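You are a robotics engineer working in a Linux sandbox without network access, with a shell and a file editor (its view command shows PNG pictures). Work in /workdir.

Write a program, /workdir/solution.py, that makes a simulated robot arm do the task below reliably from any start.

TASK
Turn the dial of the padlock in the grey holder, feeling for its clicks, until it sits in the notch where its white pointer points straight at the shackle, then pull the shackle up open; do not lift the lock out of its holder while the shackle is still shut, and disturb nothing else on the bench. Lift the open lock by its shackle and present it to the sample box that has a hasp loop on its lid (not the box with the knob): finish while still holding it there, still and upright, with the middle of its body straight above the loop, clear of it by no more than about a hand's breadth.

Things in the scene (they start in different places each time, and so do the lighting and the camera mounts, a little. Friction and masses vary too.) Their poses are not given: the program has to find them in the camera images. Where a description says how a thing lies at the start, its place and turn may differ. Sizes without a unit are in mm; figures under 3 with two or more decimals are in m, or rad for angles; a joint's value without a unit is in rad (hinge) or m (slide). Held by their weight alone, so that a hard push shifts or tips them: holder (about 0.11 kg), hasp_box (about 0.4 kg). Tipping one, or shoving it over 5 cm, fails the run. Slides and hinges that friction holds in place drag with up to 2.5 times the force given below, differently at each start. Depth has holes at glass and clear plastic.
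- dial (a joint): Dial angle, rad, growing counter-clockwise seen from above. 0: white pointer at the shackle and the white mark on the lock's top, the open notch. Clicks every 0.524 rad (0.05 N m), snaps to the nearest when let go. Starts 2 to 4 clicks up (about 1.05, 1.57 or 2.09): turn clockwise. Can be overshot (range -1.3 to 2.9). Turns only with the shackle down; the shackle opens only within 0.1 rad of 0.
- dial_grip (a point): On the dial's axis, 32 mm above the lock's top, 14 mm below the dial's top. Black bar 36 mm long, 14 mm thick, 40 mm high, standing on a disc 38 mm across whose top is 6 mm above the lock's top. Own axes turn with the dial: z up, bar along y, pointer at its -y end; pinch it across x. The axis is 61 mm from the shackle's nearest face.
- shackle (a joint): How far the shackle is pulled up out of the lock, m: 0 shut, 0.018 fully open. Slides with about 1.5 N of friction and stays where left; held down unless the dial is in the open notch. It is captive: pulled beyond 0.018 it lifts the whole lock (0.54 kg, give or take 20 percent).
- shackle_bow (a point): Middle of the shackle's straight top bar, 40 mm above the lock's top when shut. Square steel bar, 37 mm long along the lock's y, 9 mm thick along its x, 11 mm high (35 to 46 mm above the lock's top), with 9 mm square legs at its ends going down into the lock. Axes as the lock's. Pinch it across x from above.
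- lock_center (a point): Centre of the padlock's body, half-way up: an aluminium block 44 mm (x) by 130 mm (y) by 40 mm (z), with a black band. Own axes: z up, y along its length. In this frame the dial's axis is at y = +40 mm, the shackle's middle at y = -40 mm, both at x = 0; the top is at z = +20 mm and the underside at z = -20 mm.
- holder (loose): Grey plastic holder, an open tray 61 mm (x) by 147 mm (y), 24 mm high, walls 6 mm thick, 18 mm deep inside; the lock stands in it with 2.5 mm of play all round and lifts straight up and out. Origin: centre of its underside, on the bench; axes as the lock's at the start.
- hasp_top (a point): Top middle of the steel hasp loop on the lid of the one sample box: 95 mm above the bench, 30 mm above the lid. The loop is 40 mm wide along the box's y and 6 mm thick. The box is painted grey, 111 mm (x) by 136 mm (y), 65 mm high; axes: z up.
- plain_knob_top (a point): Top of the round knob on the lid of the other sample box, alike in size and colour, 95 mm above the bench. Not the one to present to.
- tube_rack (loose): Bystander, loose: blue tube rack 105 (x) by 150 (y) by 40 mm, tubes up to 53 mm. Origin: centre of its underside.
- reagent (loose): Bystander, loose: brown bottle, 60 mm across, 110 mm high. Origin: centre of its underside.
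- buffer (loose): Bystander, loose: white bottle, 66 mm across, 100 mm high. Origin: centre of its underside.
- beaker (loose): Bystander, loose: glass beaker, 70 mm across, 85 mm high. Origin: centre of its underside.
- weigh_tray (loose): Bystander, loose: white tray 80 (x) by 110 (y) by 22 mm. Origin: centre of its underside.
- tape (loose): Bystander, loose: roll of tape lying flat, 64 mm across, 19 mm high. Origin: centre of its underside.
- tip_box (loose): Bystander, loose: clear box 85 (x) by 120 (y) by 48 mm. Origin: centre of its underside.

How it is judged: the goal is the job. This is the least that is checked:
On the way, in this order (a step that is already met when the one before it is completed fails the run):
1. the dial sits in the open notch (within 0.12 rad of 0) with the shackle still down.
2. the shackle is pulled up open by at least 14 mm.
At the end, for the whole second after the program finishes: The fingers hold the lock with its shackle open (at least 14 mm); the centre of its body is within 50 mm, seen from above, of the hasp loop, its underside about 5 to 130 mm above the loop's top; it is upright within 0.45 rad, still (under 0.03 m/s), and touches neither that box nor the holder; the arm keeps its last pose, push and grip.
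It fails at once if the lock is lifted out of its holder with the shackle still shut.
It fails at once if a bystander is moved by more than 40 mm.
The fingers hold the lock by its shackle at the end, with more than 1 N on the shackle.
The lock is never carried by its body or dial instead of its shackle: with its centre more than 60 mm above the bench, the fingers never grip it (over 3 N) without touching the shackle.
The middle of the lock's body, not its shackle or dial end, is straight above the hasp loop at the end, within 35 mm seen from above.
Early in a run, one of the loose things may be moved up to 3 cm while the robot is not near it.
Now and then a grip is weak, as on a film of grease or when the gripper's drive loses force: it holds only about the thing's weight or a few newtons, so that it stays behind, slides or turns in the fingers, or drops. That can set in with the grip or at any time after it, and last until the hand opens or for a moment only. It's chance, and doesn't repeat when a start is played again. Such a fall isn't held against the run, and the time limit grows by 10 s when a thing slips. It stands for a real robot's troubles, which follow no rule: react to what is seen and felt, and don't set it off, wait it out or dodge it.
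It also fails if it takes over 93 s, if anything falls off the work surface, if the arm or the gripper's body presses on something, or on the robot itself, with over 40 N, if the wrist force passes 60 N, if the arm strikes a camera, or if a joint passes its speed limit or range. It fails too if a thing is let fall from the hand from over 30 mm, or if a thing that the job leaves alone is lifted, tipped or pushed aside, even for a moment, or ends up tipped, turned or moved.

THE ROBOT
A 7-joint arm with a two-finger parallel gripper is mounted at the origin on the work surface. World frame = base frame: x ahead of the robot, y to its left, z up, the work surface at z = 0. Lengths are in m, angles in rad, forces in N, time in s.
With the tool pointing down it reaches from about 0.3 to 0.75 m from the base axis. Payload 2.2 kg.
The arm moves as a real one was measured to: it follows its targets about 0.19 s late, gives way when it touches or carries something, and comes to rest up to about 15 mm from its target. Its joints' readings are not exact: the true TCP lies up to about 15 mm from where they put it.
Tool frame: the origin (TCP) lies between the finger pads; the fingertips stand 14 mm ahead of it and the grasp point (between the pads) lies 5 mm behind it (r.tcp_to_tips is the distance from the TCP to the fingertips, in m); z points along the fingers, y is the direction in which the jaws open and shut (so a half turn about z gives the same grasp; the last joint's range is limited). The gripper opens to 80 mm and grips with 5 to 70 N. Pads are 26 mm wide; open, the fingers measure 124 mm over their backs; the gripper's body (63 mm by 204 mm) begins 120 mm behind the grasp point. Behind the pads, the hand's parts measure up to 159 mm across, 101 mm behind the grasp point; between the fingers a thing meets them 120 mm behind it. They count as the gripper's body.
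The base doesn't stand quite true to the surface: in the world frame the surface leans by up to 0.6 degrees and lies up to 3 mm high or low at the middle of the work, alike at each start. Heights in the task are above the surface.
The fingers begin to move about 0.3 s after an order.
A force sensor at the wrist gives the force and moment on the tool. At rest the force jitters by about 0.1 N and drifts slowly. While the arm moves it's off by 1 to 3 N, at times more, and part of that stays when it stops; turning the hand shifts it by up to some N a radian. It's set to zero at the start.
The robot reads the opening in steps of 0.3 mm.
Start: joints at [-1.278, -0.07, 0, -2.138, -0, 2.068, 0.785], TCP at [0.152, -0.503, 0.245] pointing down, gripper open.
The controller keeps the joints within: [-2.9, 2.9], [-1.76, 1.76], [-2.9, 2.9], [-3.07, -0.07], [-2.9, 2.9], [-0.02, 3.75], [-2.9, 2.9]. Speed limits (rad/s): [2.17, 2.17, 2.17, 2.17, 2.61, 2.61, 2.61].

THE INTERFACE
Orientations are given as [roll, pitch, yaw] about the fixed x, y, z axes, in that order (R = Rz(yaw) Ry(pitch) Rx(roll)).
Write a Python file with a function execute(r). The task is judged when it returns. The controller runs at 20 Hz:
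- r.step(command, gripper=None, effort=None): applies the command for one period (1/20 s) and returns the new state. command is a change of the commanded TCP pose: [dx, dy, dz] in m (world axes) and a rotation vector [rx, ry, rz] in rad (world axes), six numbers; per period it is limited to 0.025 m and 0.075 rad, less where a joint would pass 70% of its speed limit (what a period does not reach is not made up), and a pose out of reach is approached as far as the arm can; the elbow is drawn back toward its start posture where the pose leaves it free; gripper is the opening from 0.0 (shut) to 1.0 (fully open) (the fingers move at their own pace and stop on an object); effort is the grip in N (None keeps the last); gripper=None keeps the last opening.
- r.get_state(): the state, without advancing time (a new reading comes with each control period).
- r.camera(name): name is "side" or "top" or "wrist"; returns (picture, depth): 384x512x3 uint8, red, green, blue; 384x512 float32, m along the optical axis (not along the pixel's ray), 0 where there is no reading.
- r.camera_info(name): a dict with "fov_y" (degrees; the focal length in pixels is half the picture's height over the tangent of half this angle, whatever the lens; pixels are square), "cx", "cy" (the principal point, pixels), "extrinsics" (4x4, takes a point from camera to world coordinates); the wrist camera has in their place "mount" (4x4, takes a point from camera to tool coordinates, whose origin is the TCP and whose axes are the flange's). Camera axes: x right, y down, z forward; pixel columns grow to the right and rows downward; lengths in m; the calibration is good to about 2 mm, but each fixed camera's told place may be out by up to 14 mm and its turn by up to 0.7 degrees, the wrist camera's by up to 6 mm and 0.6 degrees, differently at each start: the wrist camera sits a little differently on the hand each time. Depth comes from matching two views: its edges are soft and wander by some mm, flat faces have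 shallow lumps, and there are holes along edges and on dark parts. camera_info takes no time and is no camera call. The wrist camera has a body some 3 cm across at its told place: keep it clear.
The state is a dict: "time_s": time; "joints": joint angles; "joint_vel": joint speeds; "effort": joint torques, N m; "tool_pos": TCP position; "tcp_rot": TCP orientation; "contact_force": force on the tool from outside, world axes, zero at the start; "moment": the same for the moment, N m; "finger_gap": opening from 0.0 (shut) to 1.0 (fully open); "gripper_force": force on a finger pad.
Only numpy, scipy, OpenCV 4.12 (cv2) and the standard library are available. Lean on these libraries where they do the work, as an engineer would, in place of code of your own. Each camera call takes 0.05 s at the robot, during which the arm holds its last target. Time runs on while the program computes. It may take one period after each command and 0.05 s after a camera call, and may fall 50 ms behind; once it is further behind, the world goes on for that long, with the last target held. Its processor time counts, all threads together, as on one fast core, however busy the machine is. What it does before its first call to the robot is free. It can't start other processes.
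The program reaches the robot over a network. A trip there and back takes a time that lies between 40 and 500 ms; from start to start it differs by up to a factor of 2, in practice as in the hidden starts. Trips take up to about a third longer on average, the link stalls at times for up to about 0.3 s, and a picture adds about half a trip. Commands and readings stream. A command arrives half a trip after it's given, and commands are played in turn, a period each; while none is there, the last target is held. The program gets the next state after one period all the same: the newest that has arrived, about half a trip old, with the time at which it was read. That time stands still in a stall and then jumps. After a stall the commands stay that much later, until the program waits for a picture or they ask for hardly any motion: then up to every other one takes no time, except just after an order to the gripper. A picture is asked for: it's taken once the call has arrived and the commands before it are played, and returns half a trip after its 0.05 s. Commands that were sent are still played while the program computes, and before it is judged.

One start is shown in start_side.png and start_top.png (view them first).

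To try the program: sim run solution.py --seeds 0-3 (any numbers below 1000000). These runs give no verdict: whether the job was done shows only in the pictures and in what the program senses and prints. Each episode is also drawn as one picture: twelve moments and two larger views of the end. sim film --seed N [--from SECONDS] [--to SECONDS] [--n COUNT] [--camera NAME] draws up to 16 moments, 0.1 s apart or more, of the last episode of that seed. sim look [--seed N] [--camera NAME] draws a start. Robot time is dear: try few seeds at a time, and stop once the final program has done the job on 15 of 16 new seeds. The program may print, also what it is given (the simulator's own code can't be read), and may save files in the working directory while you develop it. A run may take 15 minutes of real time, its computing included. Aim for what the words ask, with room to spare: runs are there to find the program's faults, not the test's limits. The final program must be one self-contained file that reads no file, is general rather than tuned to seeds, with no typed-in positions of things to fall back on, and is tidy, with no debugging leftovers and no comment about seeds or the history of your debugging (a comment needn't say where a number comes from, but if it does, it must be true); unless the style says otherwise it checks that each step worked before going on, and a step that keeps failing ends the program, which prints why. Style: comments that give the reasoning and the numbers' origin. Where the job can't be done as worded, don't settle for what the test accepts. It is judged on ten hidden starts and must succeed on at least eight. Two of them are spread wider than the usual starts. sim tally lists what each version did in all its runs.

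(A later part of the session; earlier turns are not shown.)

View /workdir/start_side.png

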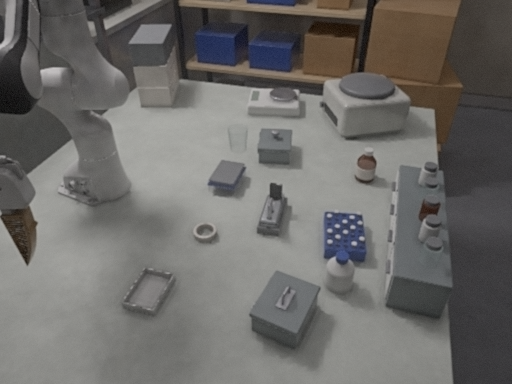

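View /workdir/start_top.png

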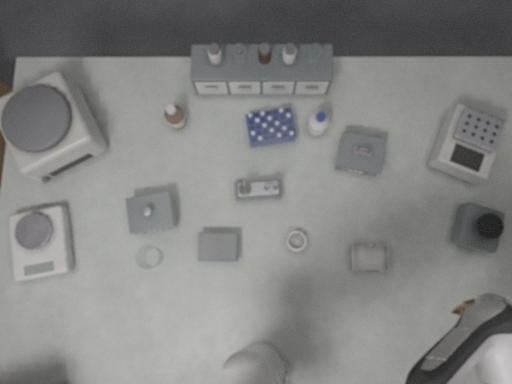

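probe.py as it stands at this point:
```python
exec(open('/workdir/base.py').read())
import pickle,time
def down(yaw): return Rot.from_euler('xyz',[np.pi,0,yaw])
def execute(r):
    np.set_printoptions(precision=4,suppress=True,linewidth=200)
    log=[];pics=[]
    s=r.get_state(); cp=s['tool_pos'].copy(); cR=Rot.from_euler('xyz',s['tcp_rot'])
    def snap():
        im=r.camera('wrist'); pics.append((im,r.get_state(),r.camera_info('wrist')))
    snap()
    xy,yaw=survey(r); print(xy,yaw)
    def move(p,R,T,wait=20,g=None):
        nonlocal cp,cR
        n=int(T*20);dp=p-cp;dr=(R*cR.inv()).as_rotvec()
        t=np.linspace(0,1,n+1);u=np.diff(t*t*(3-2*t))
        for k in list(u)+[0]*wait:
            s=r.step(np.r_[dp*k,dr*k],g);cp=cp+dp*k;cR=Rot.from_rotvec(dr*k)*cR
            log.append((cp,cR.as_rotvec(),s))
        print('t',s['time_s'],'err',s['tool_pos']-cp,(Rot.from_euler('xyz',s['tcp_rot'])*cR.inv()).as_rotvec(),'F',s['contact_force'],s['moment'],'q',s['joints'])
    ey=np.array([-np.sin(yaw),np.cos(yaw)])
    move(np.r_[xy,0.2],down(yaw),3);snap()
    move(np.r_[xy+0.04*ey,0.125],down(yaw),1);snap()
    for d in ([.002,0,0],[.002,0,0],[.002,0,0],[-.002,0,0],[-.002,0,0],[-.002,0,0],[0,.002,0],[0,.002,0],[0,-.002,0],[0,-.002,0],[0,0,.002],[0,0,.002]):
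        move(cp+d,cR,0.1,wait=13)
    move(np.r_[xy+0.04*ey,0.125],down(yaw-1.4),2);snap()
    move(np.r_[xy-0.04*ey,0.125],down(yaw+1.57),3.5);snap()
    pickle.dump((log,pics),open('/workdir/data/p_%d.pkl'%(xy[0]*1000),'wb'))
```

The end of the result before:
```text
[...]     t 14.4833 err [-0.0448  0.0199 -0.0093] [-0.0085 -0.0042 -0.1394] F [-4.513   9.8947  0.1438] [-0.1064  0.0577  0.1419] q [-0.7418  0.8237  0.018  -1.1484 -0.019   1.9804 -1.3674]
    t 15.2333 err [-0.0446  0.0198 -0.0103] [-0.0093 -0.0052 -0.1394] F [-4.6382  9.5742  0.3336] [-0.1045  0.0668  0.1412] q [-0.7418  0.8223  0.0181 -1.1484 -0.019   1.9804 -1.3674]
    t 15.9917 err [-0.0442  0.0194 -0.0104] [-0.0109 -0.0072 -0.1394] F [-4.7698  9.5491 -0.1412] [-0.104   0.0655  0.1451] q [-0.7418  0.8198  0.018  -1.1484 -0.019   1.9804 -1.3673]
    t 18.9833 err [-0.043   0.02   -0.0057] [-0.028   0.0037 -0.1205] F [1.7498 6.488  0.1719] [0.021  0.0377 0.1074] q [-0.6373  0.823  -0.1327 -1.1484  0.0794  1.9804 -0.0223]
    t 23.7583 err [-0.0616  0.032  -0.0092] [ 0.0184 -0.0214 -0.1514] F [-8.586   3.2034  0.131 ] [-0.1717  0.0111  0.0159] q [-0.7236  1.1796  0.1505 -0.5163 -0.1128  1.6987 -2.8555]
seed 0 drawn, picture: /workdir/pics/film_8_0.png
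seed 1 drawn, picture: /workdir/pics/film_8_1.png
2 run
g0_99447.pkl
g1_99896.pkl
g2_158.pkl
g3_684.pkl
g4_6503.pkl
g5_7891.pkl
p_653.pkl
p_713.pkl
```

```bash
cd /workdir; cat > base.py <<'E'
import cv2
import numpy as np
from scipy.optimize import least_squares
from scipy.spatial.transform import Rotation as Rot

def wrap(a, period=2*np.pi):
    return (a + period/2) % period - period/2

def cloud(depth, info, T):
    h, w = depth.shape
    f = h/2/np.tan(np.radians(info['fov_y'])/2)
    u, v = np.meshgrid((np.arange(w)-info['cx'])/f, (np.arange(h)-info['cy'])/f)
    P = np.stack([u*depth, v*depth, depth], -1)
    return P @ T[:3,:3].T + T[:3,3]

def bench_plane(P):
    P = P[::7]
    P = P[abs(P[:,2])<0.05]
    A = np.c_[P[:,:2], np.ones(len(P))]
    c = np.array([0,0,np.median(P[:,2])])
    for tol in (0.02,0.01,0.005,0.004):
        k = abs(A@c-P[:,2])<tol
        c = np.linalg.lstsq(A[k],P[k,2],rcond=None)[0]
    return c
CELL=0.004
def templates(shape, n, period):
    g=np.arange(-24,25)*CELL
    X,Y=np.meshgrid(g,g,indexing='ij')
    out=[]
    for a in np.arange(n)*period/n:
        h,w=shape(np.cos(a)*X+np.sin(a)*Y,-np.sin(a)*X+np.cos(a)*Y)
        out.append((a,h.astype('f4'),w.astype('f4')))
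    return out
def lock_shape(x,y):
    h=np.where((abs(x)<.0305)&(abs(y)<.0735),.02,0)
    h[(abs(x)<.022)&(abs(y)<.065)]=.046
    h[(abs(x)<.005)&(abs(y+.04)<.0185)]=.085
    rad=np.hypot(x,y-.04)
    h[rad<.008]=.088
    w=(abs(x)<.04)&(abs(y)<.083)&~((rad>=.008)&(rad<.02))
    return h,w
def box_shape(x,y):
    h=np.where((abs(x)<.0555)&(abs(y)<.068),.065,0)
    w=(abs(x)<.068)&(abs(y)<.08)&(np.hypot(x,y)>.022)
    return h,w
LT=templates(lock_shape,48,2*np.pi);BT=templates(box_shape,18,np.pi)
def hmap(P,lo,hi):
    n=np.ceil((np.array(hi)-lo)/CELL).astype(int)
    ij=np.round((P[:,:2]-lo)/CELL).astype(int)
    k=((ij>=0)&(ij<n)).all(1)
    H=np.full(n,-1,'f4')
    np.maximum.at(H,tuple(ij[k].T),np.clip(P[k,2],0,.12).astype('f4'))
    return H
def match(H,TT):
    V=(H>=0).astype('f4');H=H*V
    cor=lambda a,b:cv2.filter2D(a,-1,b,borderType=cv2.BORDER_CONSTANT)
    C=[]
    for a,h,w in TT:
        n=cor(V,w)
        e=cor(H*H,w)-2*cor(H,h*w)+cor(V,h*h*w)
        C.append(np.where(n>.55*w.sum(),e/np.maximum(n,1),1))
    C=np.array(C)
    return np.sqrt(np.maximum(C.min(0),0)),np.array([t[0] for t in TT])[C.argmin(0)]
def peaks(C,A,lo,n):
    C=C.copy();out=[]
    for _ in range(n):
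        i,j=np.unravel_index(C.argmin(),C.shape)
        out.append((np.array([i,j])*CELL+lo,wrap(A[i,j]),C[i,j]))
        cv2.circle(C,(int(j),int(i)),18,1,-1)
    return out
def top_points(d,info):
    P = cloud(d,info,info['extrinsics'])
    ok = (d>0)&(P[...,0]>0.15)&(P[...,0]<0.85)&(abs(P[...,1])<0.6)
    P=P[ok];c = bench_plane(P)
    P[:,2]-=P[:,:2]@c[:2]+c[2]
    return P
def survey(r):
    P=top_points(r.camera('top')[1],r.camera_info('top'))
    lo=np.array([.15,-.6]);H=hmap(P,lo,[.85,.6])
    return peaks(*match(H,LT),lo,1)[0][:2]
E
cat > v4.py <<'E'
from base import *
import pickle,glob,time
np.set_printoptions(precision=4,suppress=True,linewidth=200)
for fn in sorted(glob.glob('data/g*')):
    d=pickle.load(open(fn,'rb'));(im,dp),info=d['top']
    t=time.process_time()
    P=top_points(dp,info);lo=np.array([.15,-.6]);H=hmap(P,lo,[.85,.6])
    L=peaks(*match(H,LT),lo,3);B=peaks(*match(H,BT),lo,4)
    print(fn,time.process_time()-t)
    for l in L:print(' L',l[0],'%.2f %.4f'%l[1:])
    for b in B:
        Q=P[(np.linalg.norm(P[:,:2]-b[0],axis=1)<.035)&(P[:,2]>.077)]
        print(' B',b[0],'%.2f %.4f'%b[1:],len(Q),(Q.mean(0),np.sqrt(np.linalg.eigvalsh(np.cov(Q[:,:2].T)))) if len(Q)>3 else '')
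E
python3 v4.py
```

```text
data/g0_99447.pkl 1.0743203369999998
 L [ 0.614 -0.052] -0.13 0.0098
 L [0.754 0.032] -1.18 0.0194
 L [ 0.782 -0.056] -1.31 0.0203
 B [0.594 0.356] 0.17 0.0150 76 (array([0.5949, 0.3543, 0.0898]), array([0.0073, 0.008 ]))
 B [ 0.502 -0.364] 0.00 0.0155 31 (array([ 0.5013, -0.3617,  0.0829]), array([0.0024, 0.0111]))
 B [ 0.762 -0.012] 0.35 0.0234 0 
 B [0.374 0.124] 2.79 0.0320 0 
data/g1_99896.pkl 1.018179952
 L [0.454 0.156] 0.39 0.0088
 L [ 0.422 -0.596] -1.83 0.0188
 L [0.714 0.076] -1.44 0.0196
 B [ 0.442 -0.24 ] 0.00 0.0157 78 (array([ 0.4409, -0.2403,  0.0881]), array([0.0075, 0.0079]))
 B [0.414 0.404] 2.97 0.0158 31 (array([0.4138, 0.4051, 0.0829]), array([0.0023, 0.0111]))
 B [0.706 0.028] 0.17 0.0236 0 
 B [0.31  0.164] 0.00 0.0305 0 
data/g2_158.pkl 1.0233385640000003
 L [ 0.434 -0.12 ] 0.13 0.0101
 L [0.722 0.012] -1.44 0.0198
 L [ 0.734 -0.084] -1.44 0.0200
 B [0.458 0.356] 2.97 0.0134 89 (array([0.4592, 0.3573, 0.0882]), array([0.0077, 0.0092]))
 B [ 0.618 -0.264] 0.00 0.0169 30 (array([ 0.6222, -0.2649,  0.0821]), array([0.0029, 0.01  ]))
 B [ 0.718 -0.036] 0.17 0.0229 0 
 B [0.322 0.128] 0.35 0.0305 0 
data/g3_684.pkl 0.9970048819999997
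 L [ 0.514 -0.116] -0.65 0.0102
 L [ 0.722 -0.02 ] -1.70 0.0195
 L [0.738 0.076] -1.70 0.0198
 B [ 0.506 -0.344] 0.17 0.0147 42 (array([ 0.5074, -0.3434,  0.0833]), array([0.003 , 0.0119]))
 B [0.662 0.24 ] 2.79 0.0165 58 (array([0.6609, 0.2351, 0.0885]), array([0.0065, 0.007 ]))
 B [0.722 0.028] 2.97 0.0229 0 
 B [0.366 0.156] 0.35 0.0316 0 
data/g4_6503.pkl 0.9653229879999996
 L [0.498 0.104] 0.00 0.0100
 L [0.758 0.056] -1.70 0.0191
 L [ 0.746 -0.04 ] -1.70 0.0193
 B [0.626 0.284] 0.00 0.0160 26 (array([0.6293, 0.2879, 0.0832]), array([0.0024, 0.0101]))
 B [ 0.61 -0.36] 0.00 0.0160 64 (array([ 0.6108, -0.3598,  0.0883]), array([0.0072, 0.0075]))
 B [0.742 0.008] 2.97 0.0230 0 
 B [0.318 0.14 ] 0.00 0.0311 0 
data/g5_7891.pkl 0.9637925690000007
 L [0.57 0.08] -0.39 0.0101
 L [0.742 0.052] -1.44 0.0196
 L [ 0.75 -0.04] 1.83 0.0205
 B [ 0.53  -0.296] 0.52 0.0130 71 (array([ 0.5277, -0.293 ,  0.0884]), array([0.0073, 0.0076]))
 B [0.53  0.308] 0.00 0.0157 35 (array([0.5341, 0.3106, 0.0831]), array([0.003 , 0.0107]))
 B [0.742 0.008] 0.17 0.0230 0 
 B [0.358 0.196] 2.79 0.0309 0
```

```bash
cd /workdir; rm data/p_*; sed -i 's/down(yaw),3)/down(yaw),3.5)/' probe.py; sim run probe.py --seeds 0-1; cat > v5.py <<'E'
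from base import *
import pickle,glob
rows=[]
for fn in sorted(glob.glob('data/p_*')):
    log,pics=pickle.load(open(fn,'rb'));a=[];b=[]
    for (im,dp),s,info in pics[1:]:
        T=np.eye(4);T[:3,:3]=Rot.from_euler('xyz',s['tcp_rot']).as_matrix();T[:3,3]=s['tool_pos']
        P=cloud(dp,info,T@info['mount'])
        h=cv2.applyColorMap(np.clip((P[...,2]+.01)/.12*255,0,255).astype('u1'),cv2.COLORMAP_TURBO);h[dp==0]=0
        a.append(im[...,::-1]);b.append(h)
    rows+=[np.hstack(a),np.hstack(b)]
cv2.imwrite('m.png',np.vstack(rows))
E
python3 v5.py
```

View /workdir/m.png

```text
seed 0: ran (26.12 s, 0.43 s of it while the program computed)
  peaks (forces smoothed over 0.04 s; joint_speed as a share of its limit): {'wrist_N': 0.6, 'joint_speed': 0.51}
  printed:
    [ 0.514 -0.116] -0.6544984694978737
    t 5.325 err [-0.0078  0.003  -0.0009] [0.0132 0.0102 0.0051] F [-5.2364 -0.6125 -0.0453] [-0.0721  0.147   0.0301] q [-0.4858 -0.0319  0.2598 -2.2132  0.0227  2.1694  1.1954]
    t 7.55 err [-0.0064  0.0015 -0.002 ] [0.0111 0.0176 0.0047] F [-4.8993 -0.3263  0.1667] [-0.0506  0.1202  0.0287] q [-0.3066  0.1398  0.1506 -2.2135 -0.0176  2.3325  1.2897]
    t 8.5083 err [-0.0076  0.0009 -0.0016] [0.0065 0.0167 0.0055] F [-5.0567 -0.3004  0.1294] [-0.0432  0.1288  0.0368] q [-0.2739  0.1398  0.1184 -2.2117 -0.0175  2.3329  1.2897]
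    t 9.2667 err [-0.0081  0.0002 -0.0005] [0.0027 0.0146 0.0061] F [-5.2315 -0.6595  0.2398] [-0.0477  0.1423  0.0354] q [-0.2485  0.1399  0.0933 -2.2085 -0.0175  2.3329  1.2897]
    t 10.025 err [-0.0081 -0.0003 -0.0003] [0.0001 0.0132 0.0066] F [-5.2887 -0.8376 -0.0947] [-0.0403  0.1553  0.029 ] q [-0.23    0.1435  0.0753 -2.2029 -0.0176  2.3329  1.2897]
    t 10.775 err [-0.0062 -0.001  -0.0003] [-0.0019  0.0136  0.006 ] F [-5.116  -0.5595  0.1943] [-0.0312  0.1332  0.0228] q [-0.2163  0.1436  0.0608 -2.2028 -0.0176  2.3329  1.2897]
    t 11.525 err [-0.0044 -0.0015 -0.0004] [-0.0034  0.014   0.0056] F [-5.3579 -0.6203 -0.1192] [-0.0194  0.1417  0.028 ] q [-0.2058  0.1436  0.0499 -2.2029 -0.0175  2.3329  1.2897]
    t 12.275 err [-0.0025 -0.002  -0.0004] [-0.0045  0.0143  0.0051] F [-5.0585 -0.6253 -0.2758] [-0.0178  0.1405  0.0341] q [-0.1981  0.1436  0.0417 -2.2028 -0.0175  2.3329  1.2897]
    t 13.0167 err [-0.0022 -0.0022 -0.0004] [-0.0052  0.0145  0.0087] F [-4.6998 -0.5521 -0.0574] [-0.0178  0.1268  0.029 ] q [-0.1899  0.1436  0.0369 -2.2029 -0.0175  2.3328  1.2897]
    t 13.775 err [-0.0019 -0.0025 -0.0005] [-0.0057  0.0145  0.012 ] F [-5.1642 -0.6252 -0.0253] [-0.0166  0.1333  0.0337] q [-0.1828  0.1436  0.0331 -2.2029 -0.0175  2.3329  1.2897]
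    t 14.525 err [-0.0023 -0.0027 -0.0005] [-0.0066  0.0147  0.0083] F [-5.3173 -0.5131  0.1312] [-0.0266  0.1357  0.025 ] q [-0.181   0.1436  0.0276 -2.2029 -0.0176  2.3329  1.2897]
    t 15.275 err [-0.0025 -0.0025 -0.0005] [-0.0071  0.0147  0.0052] F [-5.1168 -0.5691  0.0201] [-0.0235  0.13    0.0335] q [-0.18    0.1436  0.0234 -2.2028 -0.0176  2.3329  1.2897]
    t 16.0167 err [-0.0025 -0.0025 -0.0024] [-0.0073  0.0148  0.0053] F [-5.2049 -0.4723 -0.0098] [-0.0177  0.1371  0.0289] q [-0.1788  0.1436  0.0222 -2.2028 -0.0176  2.3329  1.2897]
    t 16.775 err [-0.0026 -0.0025 -0.0045] [-0.0074  0.015   0.0053] F [-5.1951 -0.461   0.0293] [-0.0166  0.138   0.0336] q [-0.1775  0.1436  0.021  -2.2029 -0.0175  2.3328  1.2897]
    t 19.775 err [-0.0027 -0.0034 -0.0004] [-0.0117  0.0155  0.0155] F [ 4.9348 -2.9183 -0.4451] [-0.1013 -0.317   0.0078] q [-0.1086  0.1436 -0.0486 -2.2029 -0.0099  2.3329  2.6741]
    t 24.5083 err [ 0.0006 -0.0016 -0.0039] [-0.      0.0232 -0.0109] F [ -8.7451 -11.2284  -0.2159] [-0.5     0.2737  0.1446] q [-0.2978  0.0757  0.0049 -2.3029 -0.0099  2.3564 -0.4055]
seed 1: ran (26.32 s, 0.44 s of it while the program computed)
  peaks (forces smoothed over 0.04 s; joint_speed as a share of its limit): {'wrist_N': 0.64, 'joint_speed': 0.51}
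  printed:
    [0.454 0.156] 0.39269908169872414
    t 5.375 err [-0.0079 -0.0027 -0.0007] [0.0052 0.0143 0.0047] F [0.7904 8.1791 0.1463] [-0.0383 -0.0333  0.1336] q [-0.0231 -0.1784  0.3416 -2.3685  0.0843  2.1864  0.6516]
    t 7.6583 err [-0.0043 -0.0015  0.0002] [0.0051 0.0209 0.0038] F [0.5279 8.0208 0.2415] [-0.0177 -0.0295  0.1333] q [ 0.2025 -0.0366  0.2071 -2.4337  0.0297  2.3805  0.7761]
    t 8.65 err [-0.0057 -0.0024  0.0004] [0.0048 0.0197 0.0036] F [0.6629 8.1268 0.0862] [-0.0159 -0.0303  0.1353] q [ 0.2459 -0.0365  0.1619 -2.4337  0.0263  2.3813  0.7772]
    t 9.4167 err [-0.0071 -0.0029  0.0006] [0.0049 0.0185 0.0034] F [0.7698 8.128  0.1219] [-0.0196 -0.0353  0.1238] q [ 0.2807 -0.0366  0.1256 -2.4337  0.0238  2.3822  0.7776]
    t 10.175 err [-0.0081 -0.0034  0.0002] [0.0051 0.018  0.0032] F [0.6425 8.084  0.0783] [-0.0219 -0.0307  0.1248] q [ 0.3064 -0.0342  0.0984 -2.4323  0.022   2.3836  0.7777]
    t 10.9167 err [-0.0065 -0.0025  0.0002] [0.0056 0.0182 0.0038] F [ 0.9786  8.075  -0.1349] [-0.0345 -0.0271  0.1271] q [ 0.3268 -0.0342  0.0796 -2.4323  0.0218  2.3836  0.7788]
    t 11.675 err [-0.0048 -0.0018  0.0002] [0.0058 0.0183 0.0038] F [ 1.1861  7.7917 -0.0045] [-0.0287 -0.0365  0.132 ] q [ 0.3431 -0.0342  0.0649 -2.4323  0.0215  2.3835  0.7807]
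    t 12.4167 err [-0.0032 -0.001   0.0002] [0.0059 0.0183 0.0039] F [1.0052 7.7537 0.1143] [-0.0153 -0.0315  0.1287] q [ 0.3555 -0.0342  0.0542 -2.4323  0.0211  2.3836  0.7826]
    t 13.1667 err [-0.0039 -0.0013  0.0002] [0.0057 0.0183 0.0039] F [0.9169 8.1067 0.1928] [-0.0262 -0.0386  0.1268] q [ 0.3668 -0.0342  0.0469 -2.4323  0.0206  2.3836  0.7871]
    t 13.9167 err [-0.0047 -0.0016  0.0003] [0.0056 0.0183 0.0039] F [ 0.9095  8.3585 -0.2433] [-0.0283 -0.0178  0.1265] q [ 0.3762 -0.0342  0.0413 -2.4323  0.0202  2.3836  0.7911]
    t 14.6667 err [-0.0038 -0.0015  0.0003] [0.0051 0.0181 0.0007] F [ 0.7585  8.2494 -0.2014] [-0.0192 -0.0309  0.1351] q [ 0.3799 -0.0342  0.0336 -2.4324  0.0191  2.3836  0.7911]
    t 15.425 err [-0.0031 -0.001   0.0003] [ 0.0048  0.0177 -0.002 ] F [ 0.962   7.9753 -0.0483] [-0.0238 -0.0169  0.1359] q [ 0.3823 -0.0342  0.0278 -2.4323  0.018   2.3836  0.7911]
    t 16.1667 err [-0.0032 -0.0009 -0.0017] [ 0.0048  0.0178 -0.0018] F [ 0.8147  8.0048 -0.1845] [-0.0234 -0.0335  0.1307] q [ 0.3851 -0.0342  0.0253 -2.4323  0.0181  2.3836  0.7912]
    t 16.9167 err [-0.0032 -0.0009 -0.0037] [ 0.0048  0.0178 -0.0017] F [ 0.6766  8.0096 -0.131 ] [-0.022  -0.0245  0.1347] q [ 0.3871 -0.0342  0.0232 -2.4323  0.018   2.3836  0.7912]
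    t 19.925 err [-0.0029 -0.0015  0.0003] [0.0034 0.0172 0.0038] F [ 1.4918  1.1011 -0.5126] [ 0.0204 -0.0982  0.0204] q [ 0.3879 -0.0342  0.0219 -2.4323  0.0155  2.3836  2.1869]
    t 24.6917 err [-0.0078 -0.0007  0.0003] [ 0.0059  0.0163 -0.0174] F [-6.6801  8.6467  0.148 ] [-0.1107 -0.0712  0.1047] q [ 0.3222 -0.0332 -0.0755 -2.431   0.0107  2.3836 -0.9213]
seed 0 drawn, picture: /workdir/pics/film_10_0.png
seed 1 drawn, picture: /workdir/pics/film_10_1.png
2 run
```

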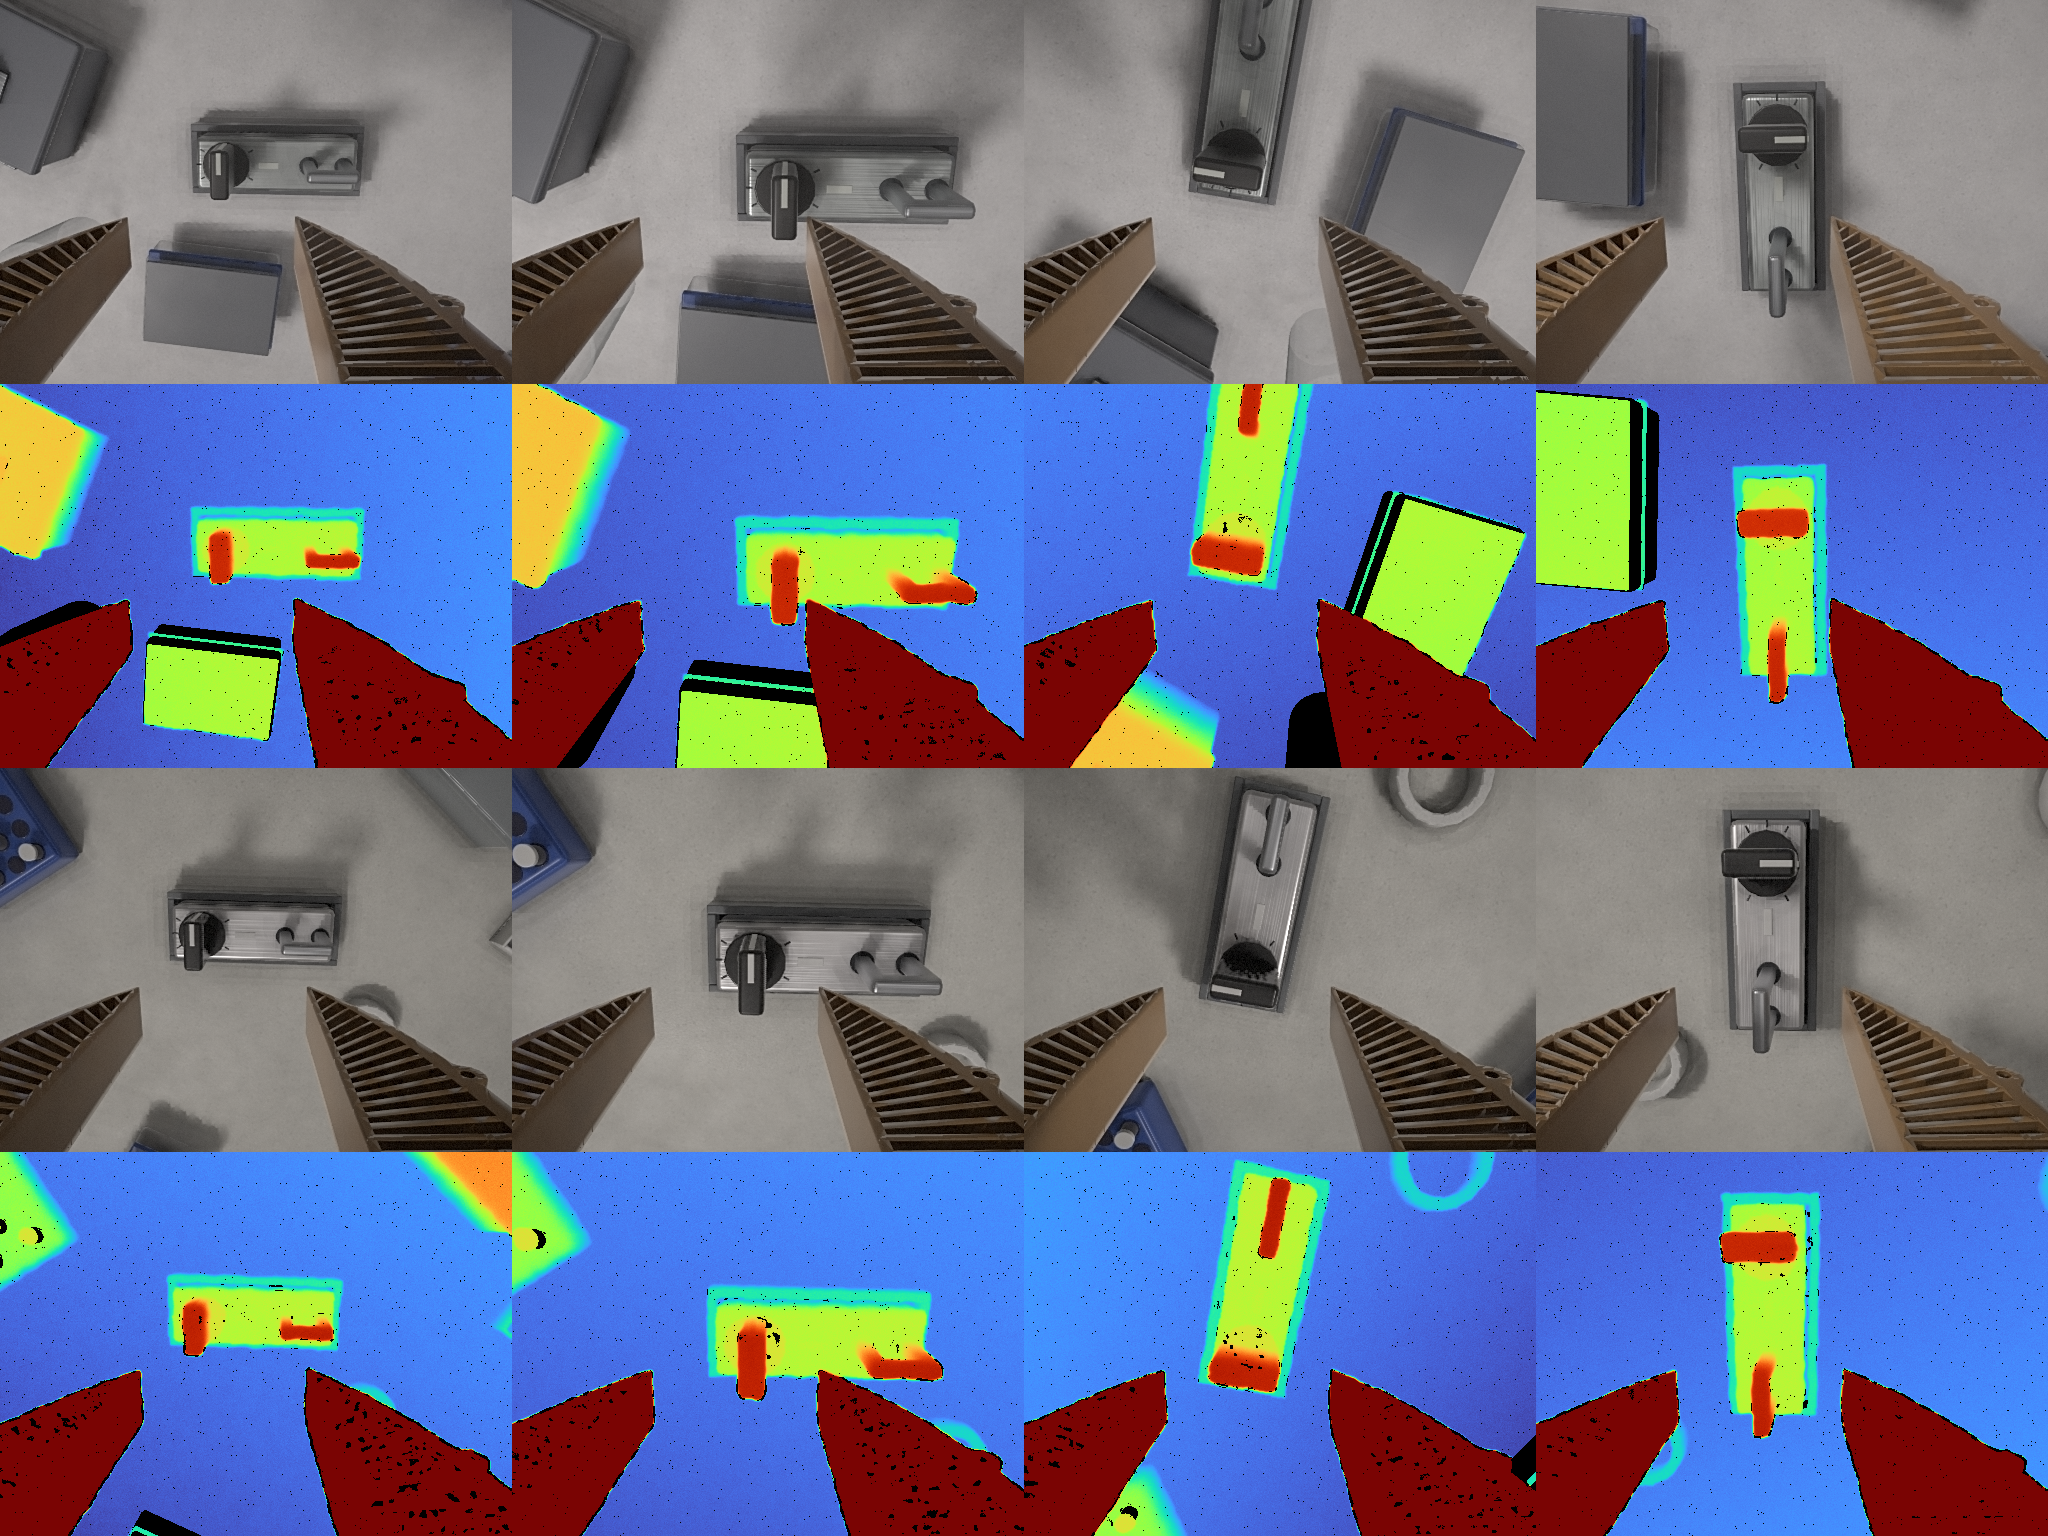

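```bash
cd /workdir; cat > kin.py <<'E'
from base import *
DH=[(0,.333,0),(0,0,-np.pi/2),(0,.316,np.pi/2),(.0825,0,np.pi/2),(-.0825,.384,-np.pi/2),(0,0,np.pi/2),(.088,0,np.pi/2)]
def fk(q,L):
    T=np.eye(4);Z=[];O=[]
    for (a,d,al),t in zip(DH,q):
        ca,sa,ct,st=np.cos(al),np.sin(al),np.cos(t),np.sin(t)
        T=T@np.array([[ct,-st,0,a],[st*ca,ct*ca,-sa,-d*sa],[st*sa,ct*sa,ca,d*ca],[0,0,0,1]])
        Z.append(T[:3,2]);O.append(T[:3,3])
    p=T[:3,3]+L*T[:3,2];Z=np.array(Z)
    return p,T[:3,:3]@Rot.from_euler('z',-np.pi/4).as_matrix(),np.vstack([np.cross(Z,p-np.array(O)).T,Z.T])
def plot(series,fn,H=200,W=1600):
    rows=[]
    for name,ys in series:
        ys=np.atleast_2d(ys);I=np.full((H,W,3),255,'u1');lo,hi=np.nanmin(ys),np.nanmax(ys)+1e-9
        y0=int((hi-0)/(hi-lo)*(H-10)+5);cv2.line(I,(0,y0),(W,y0),(180,180,180))
        for y,c in zip(ys,[(0,0,220),(0,150,0),(220,0,0),(0,0,0)]):
            cv2.polylines(I,[np.c_[np.linspace(0,W-1,len(y)),(hi-y)/(hi-lo)*(H-10)+5].astype('i4')],False,c)
        cv2.putText(I,'%s %.4f..%.4f'%(name,lo,hi),(5,15),0,.5,(0,0,0));I[-1]=0;rows.append(I)
    cv2.imwrite(fn,np.vstack(rows))
E
cat > v6.py <<'E'
from kin import *
import pickle,glob
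np.set_printoptions(precision=4,suppress=True,linewidth=200)
S=[]
for fn in sorted(glob.glob('data/p_*'))[:1]:
    log,pics=pickle.load(open(fn,'rb'))
    s=log[0][2];p,R,J=fk(s['joints'],0);L=np.linalg.norm(p-s['tool_pos']);print(L)
    for k in (0,100,400):
        s=log[k][2];p,R,J=fk(s['joints'],L);print(p-s['tool_pos'],(Rot.from_matrix(R)*Rot.from_euler('xyz',s['tcp_rot']).inv()).as_rotvec())
    Q=np.array([l[2]['joints'] for l in log]);qc=Q[0].copy();q0=np.array([-1.278,-.07,0,-2.138,0,2.068,.785]);QC=[]
    for (cp,cr,s) in log:
        for _ in range(3):
            p,R,J=fk(qc,L);e=np.r_[cp-p,(Rot.from_rotvec(cr)*Rot.from_matrix(R).inv()).as_rotvec()]
            J2=np.vstack([J,np.eye(7)[2]]);qc=qc+np.linalg.solve(J2,np.r_[e,s['joints'][2]-qc[2]])
        QC.append(qc)
    QC=np.array(QC)
    for i in range(7):S.append(('q%d'%(i+1),[np.clip(QC[:,i]-Q[:,i],-.03,.03),np.clip(np.gradient(Q[:,i])*4,-.03,.03)]))
plot(S,'m.png')
E
python3 v6.py
```

View /workdir/m.png

```text
0.2982999999999999
[-0. -0.  0.] [ 0.     -0.      0.0004]
[ 0. -0.  0.] [ 0.     -0.      0.0004]
[ 0. -0.  0.] [ 0.     -0.      0.0004]
```

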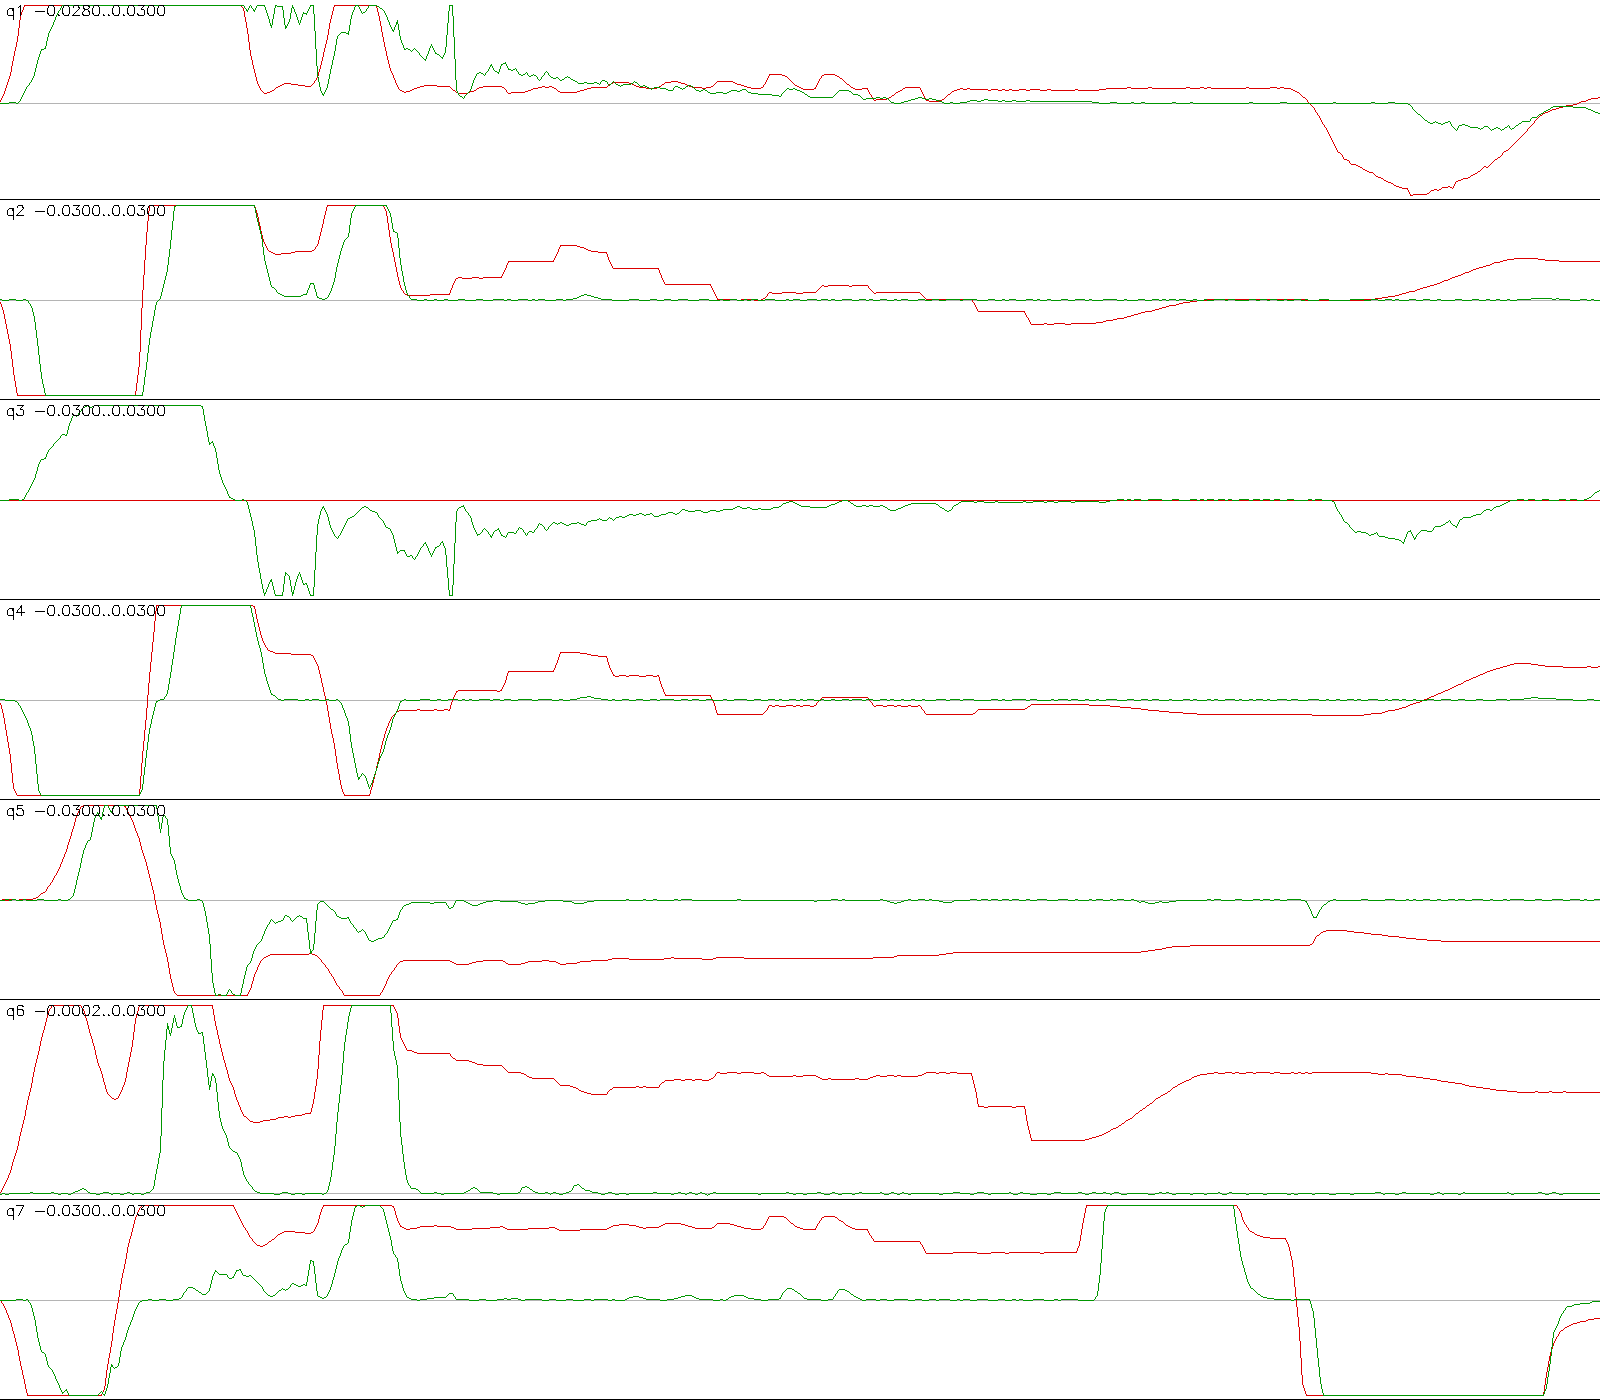

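```bash
cd /workdir; cat > v7.py <<'E'
from base import *
import pickle,glob,time
np.set_printoptions(precision=4,suppress=True,linewidth=200)
def clean(dp):
    g=cv2.morphologyEx(dp,cv2.MORPH_GRADIENT,np.ones((3,3)))
    return (dp>0)&(g<.008)
def calib(dp,info):
    P=cloud(dp,info,info['mount'])[clean(dp)];P=P[P[:,2]<.03]
    B=P[(P[:,2]>-.035)&(P[:,2]<-.005)]
    side=np.percentile(B[:,0],85);side=np.median(B[abs(B[:,0]-side)<.002,0])
    pad=B[B[:,0]<side-.004];
    l=pad[pad[:,1]<0,1];r=pad[pad[:,1]>0,1]
    l=np.median(l[l>np.percentile(l,90)-.002]);r=np.median(r[r<np.percentile(r,10)+.002])
    tip=np.percentile(P[P[:,1]<0,2],99.9)
    return np.array([.0125-side,-(l+r)/2,.0095-tip])
def box(p,h):
    q=abs(p)-h
    return np.linalg.norm(np.maximum(q,0),axis=1)+np.minimum(q.max(1),0)
def sdf(p,th,s):
    d=p-[0,.04,.046];c,sn=np.cos(th),np.sin(th)
    bar=box(np.c_[c*d[:,0]+sn*d[:,1],c*d[:,1]-sn*d[:,0],d[:,2]],[.007,.018,.02])
    disc=np.maximum(np.hypot(d[:,0],d[:,1])-.019,abs(p[:,2]-.02)-.006)
    k=p-[0,-.04,.0605+s]
    bow=box(k,[.0045,.0185,.0055]);leg=box(np.c_[k[:,0],abs(k[:,1])-.014,k[:,2]+.035],[.0045,.0045,.035])
    return np.min([box(p,[.022,.065,.02]),bar,disc,bow,leg],0)
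def fit(P,c,R):
    for it in range(2):
        L=(P-c)@R
        m=(abs(L[:,0])<.034)&(abs(L[:,1])<.077)&(L[:,2]>.006)&(L[:,2]<.095)
        hi=L[:,2]>.035
        gs=[np.flatnonzero(g) for g in (m&~hi,m&hi&(L[:,1]>0),m&hi&(L[:,1]<0))]
        D=L[gs[1]];D=D[D[:,2]>np.percentile(D[:,2],90)-.004];v=np.linalg.eigh(np.cov(D[:,:2].T))[1][:,1]
        th=np.arctan2(-v[0],v[1]);S=L[gs[2]];s=np.percentile(S[:,2],90)-np.percentile(D[:,2],50)
        S=S[S[:,2]>np.percentile(S[:,2],90)-.004]
        cen=(D.mean(0)@R.T+c,S.mean(0)@R.T+c)
        Q=L[np.concatenate([g[::max(1,len(g)//350)] for g in gs])]
        f=lambda x:sdf(Rot.from_rotvec(x[3:6]).inv().apply(Q-x[:3]),x[6],x[7])
        o=least_squares(f,np.r_[np.zeros(6),th,s],loss='cauchy',f_scale=.001,x_scale=[1,1,1,20,20,20,50,1],max_nfev=12,xtol=1e-3,ftol=1e-3)
        c=c+R@o.x[:3];R=R@Rot.from_rotvec(o.x[3:6]).as_matrix()
    return c,R,o.x[6],o.x[7],np.mean(abs(o.fun)<.002),cen,th
for fn,c0,y0 in zip(sorted(glob.glob('data/p_*')),([.454,.156,.026],[.514,-.116,.026]),(.39,-.654)):
    log,pics=pickle.load(open(fn,'rb'));c=np.array(c0);R=Rot.from_euler('z',y0).as_matrix()
    for (im,dp),s,info in pics[:2]: off=calib(dp,info);print('off',off)
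    for (im,dp),s,info in pics[1:]:
        T=np.eye(4);T[:3,:3]=Rot.from_euler('xyz',s['tcp_rot']).as_matrix();T[:3,3]=s['tool_pos']
        M=info['mount'].copy();M[:3,3]+=off
        P=cloud(dp,info,M)[clean(dp)];P=P[P[:,2]>.02];P=P@T[:3,:3].T+T[:3,3]
        t=time.process_time();c,R,th,sh,q,cen,th0=fit(P,c,R)
        print(c,Rot.from_matrix(R).as_euler('xyz'),'th %.3f %.3f s %.4f q %.2f t %.2f'%(wrap(th,np.pi),wrap(th0,np.pi),sh,q,time.process_time()-t),'dial',c+R@[0,.04,.066],cen[0],'sh',c+R@[0,-.04,.066],cen[1])
E
OMP_NUM_THREADS=1 python3 v7.py
```

```text
off [0.0038 0.0044 0.0014]
off [0.0038 0.0043 0.0015]
Traceback (most recent call last):
  File "/workdir/v7.py", line 48, in <module>
    t=time.process_time();c,R,th,sh,q,cen,th0=fit(P,c,R)
                                              ~~~^^^^^^^
  File "/workdir/v7.py", line 32, in fit
    D=L[gs[1]];D=D[D[:,2]>np.percentile(D[:,2],90)-.004];v=np.linalg.eigh(np.cov(D[:,:2].T))[1][:,1]
                          ~~~~~~~~~~~~~^^^^^^^^^^^
IndexError: index -1 is out of bounds for axis 0 with size 0
```

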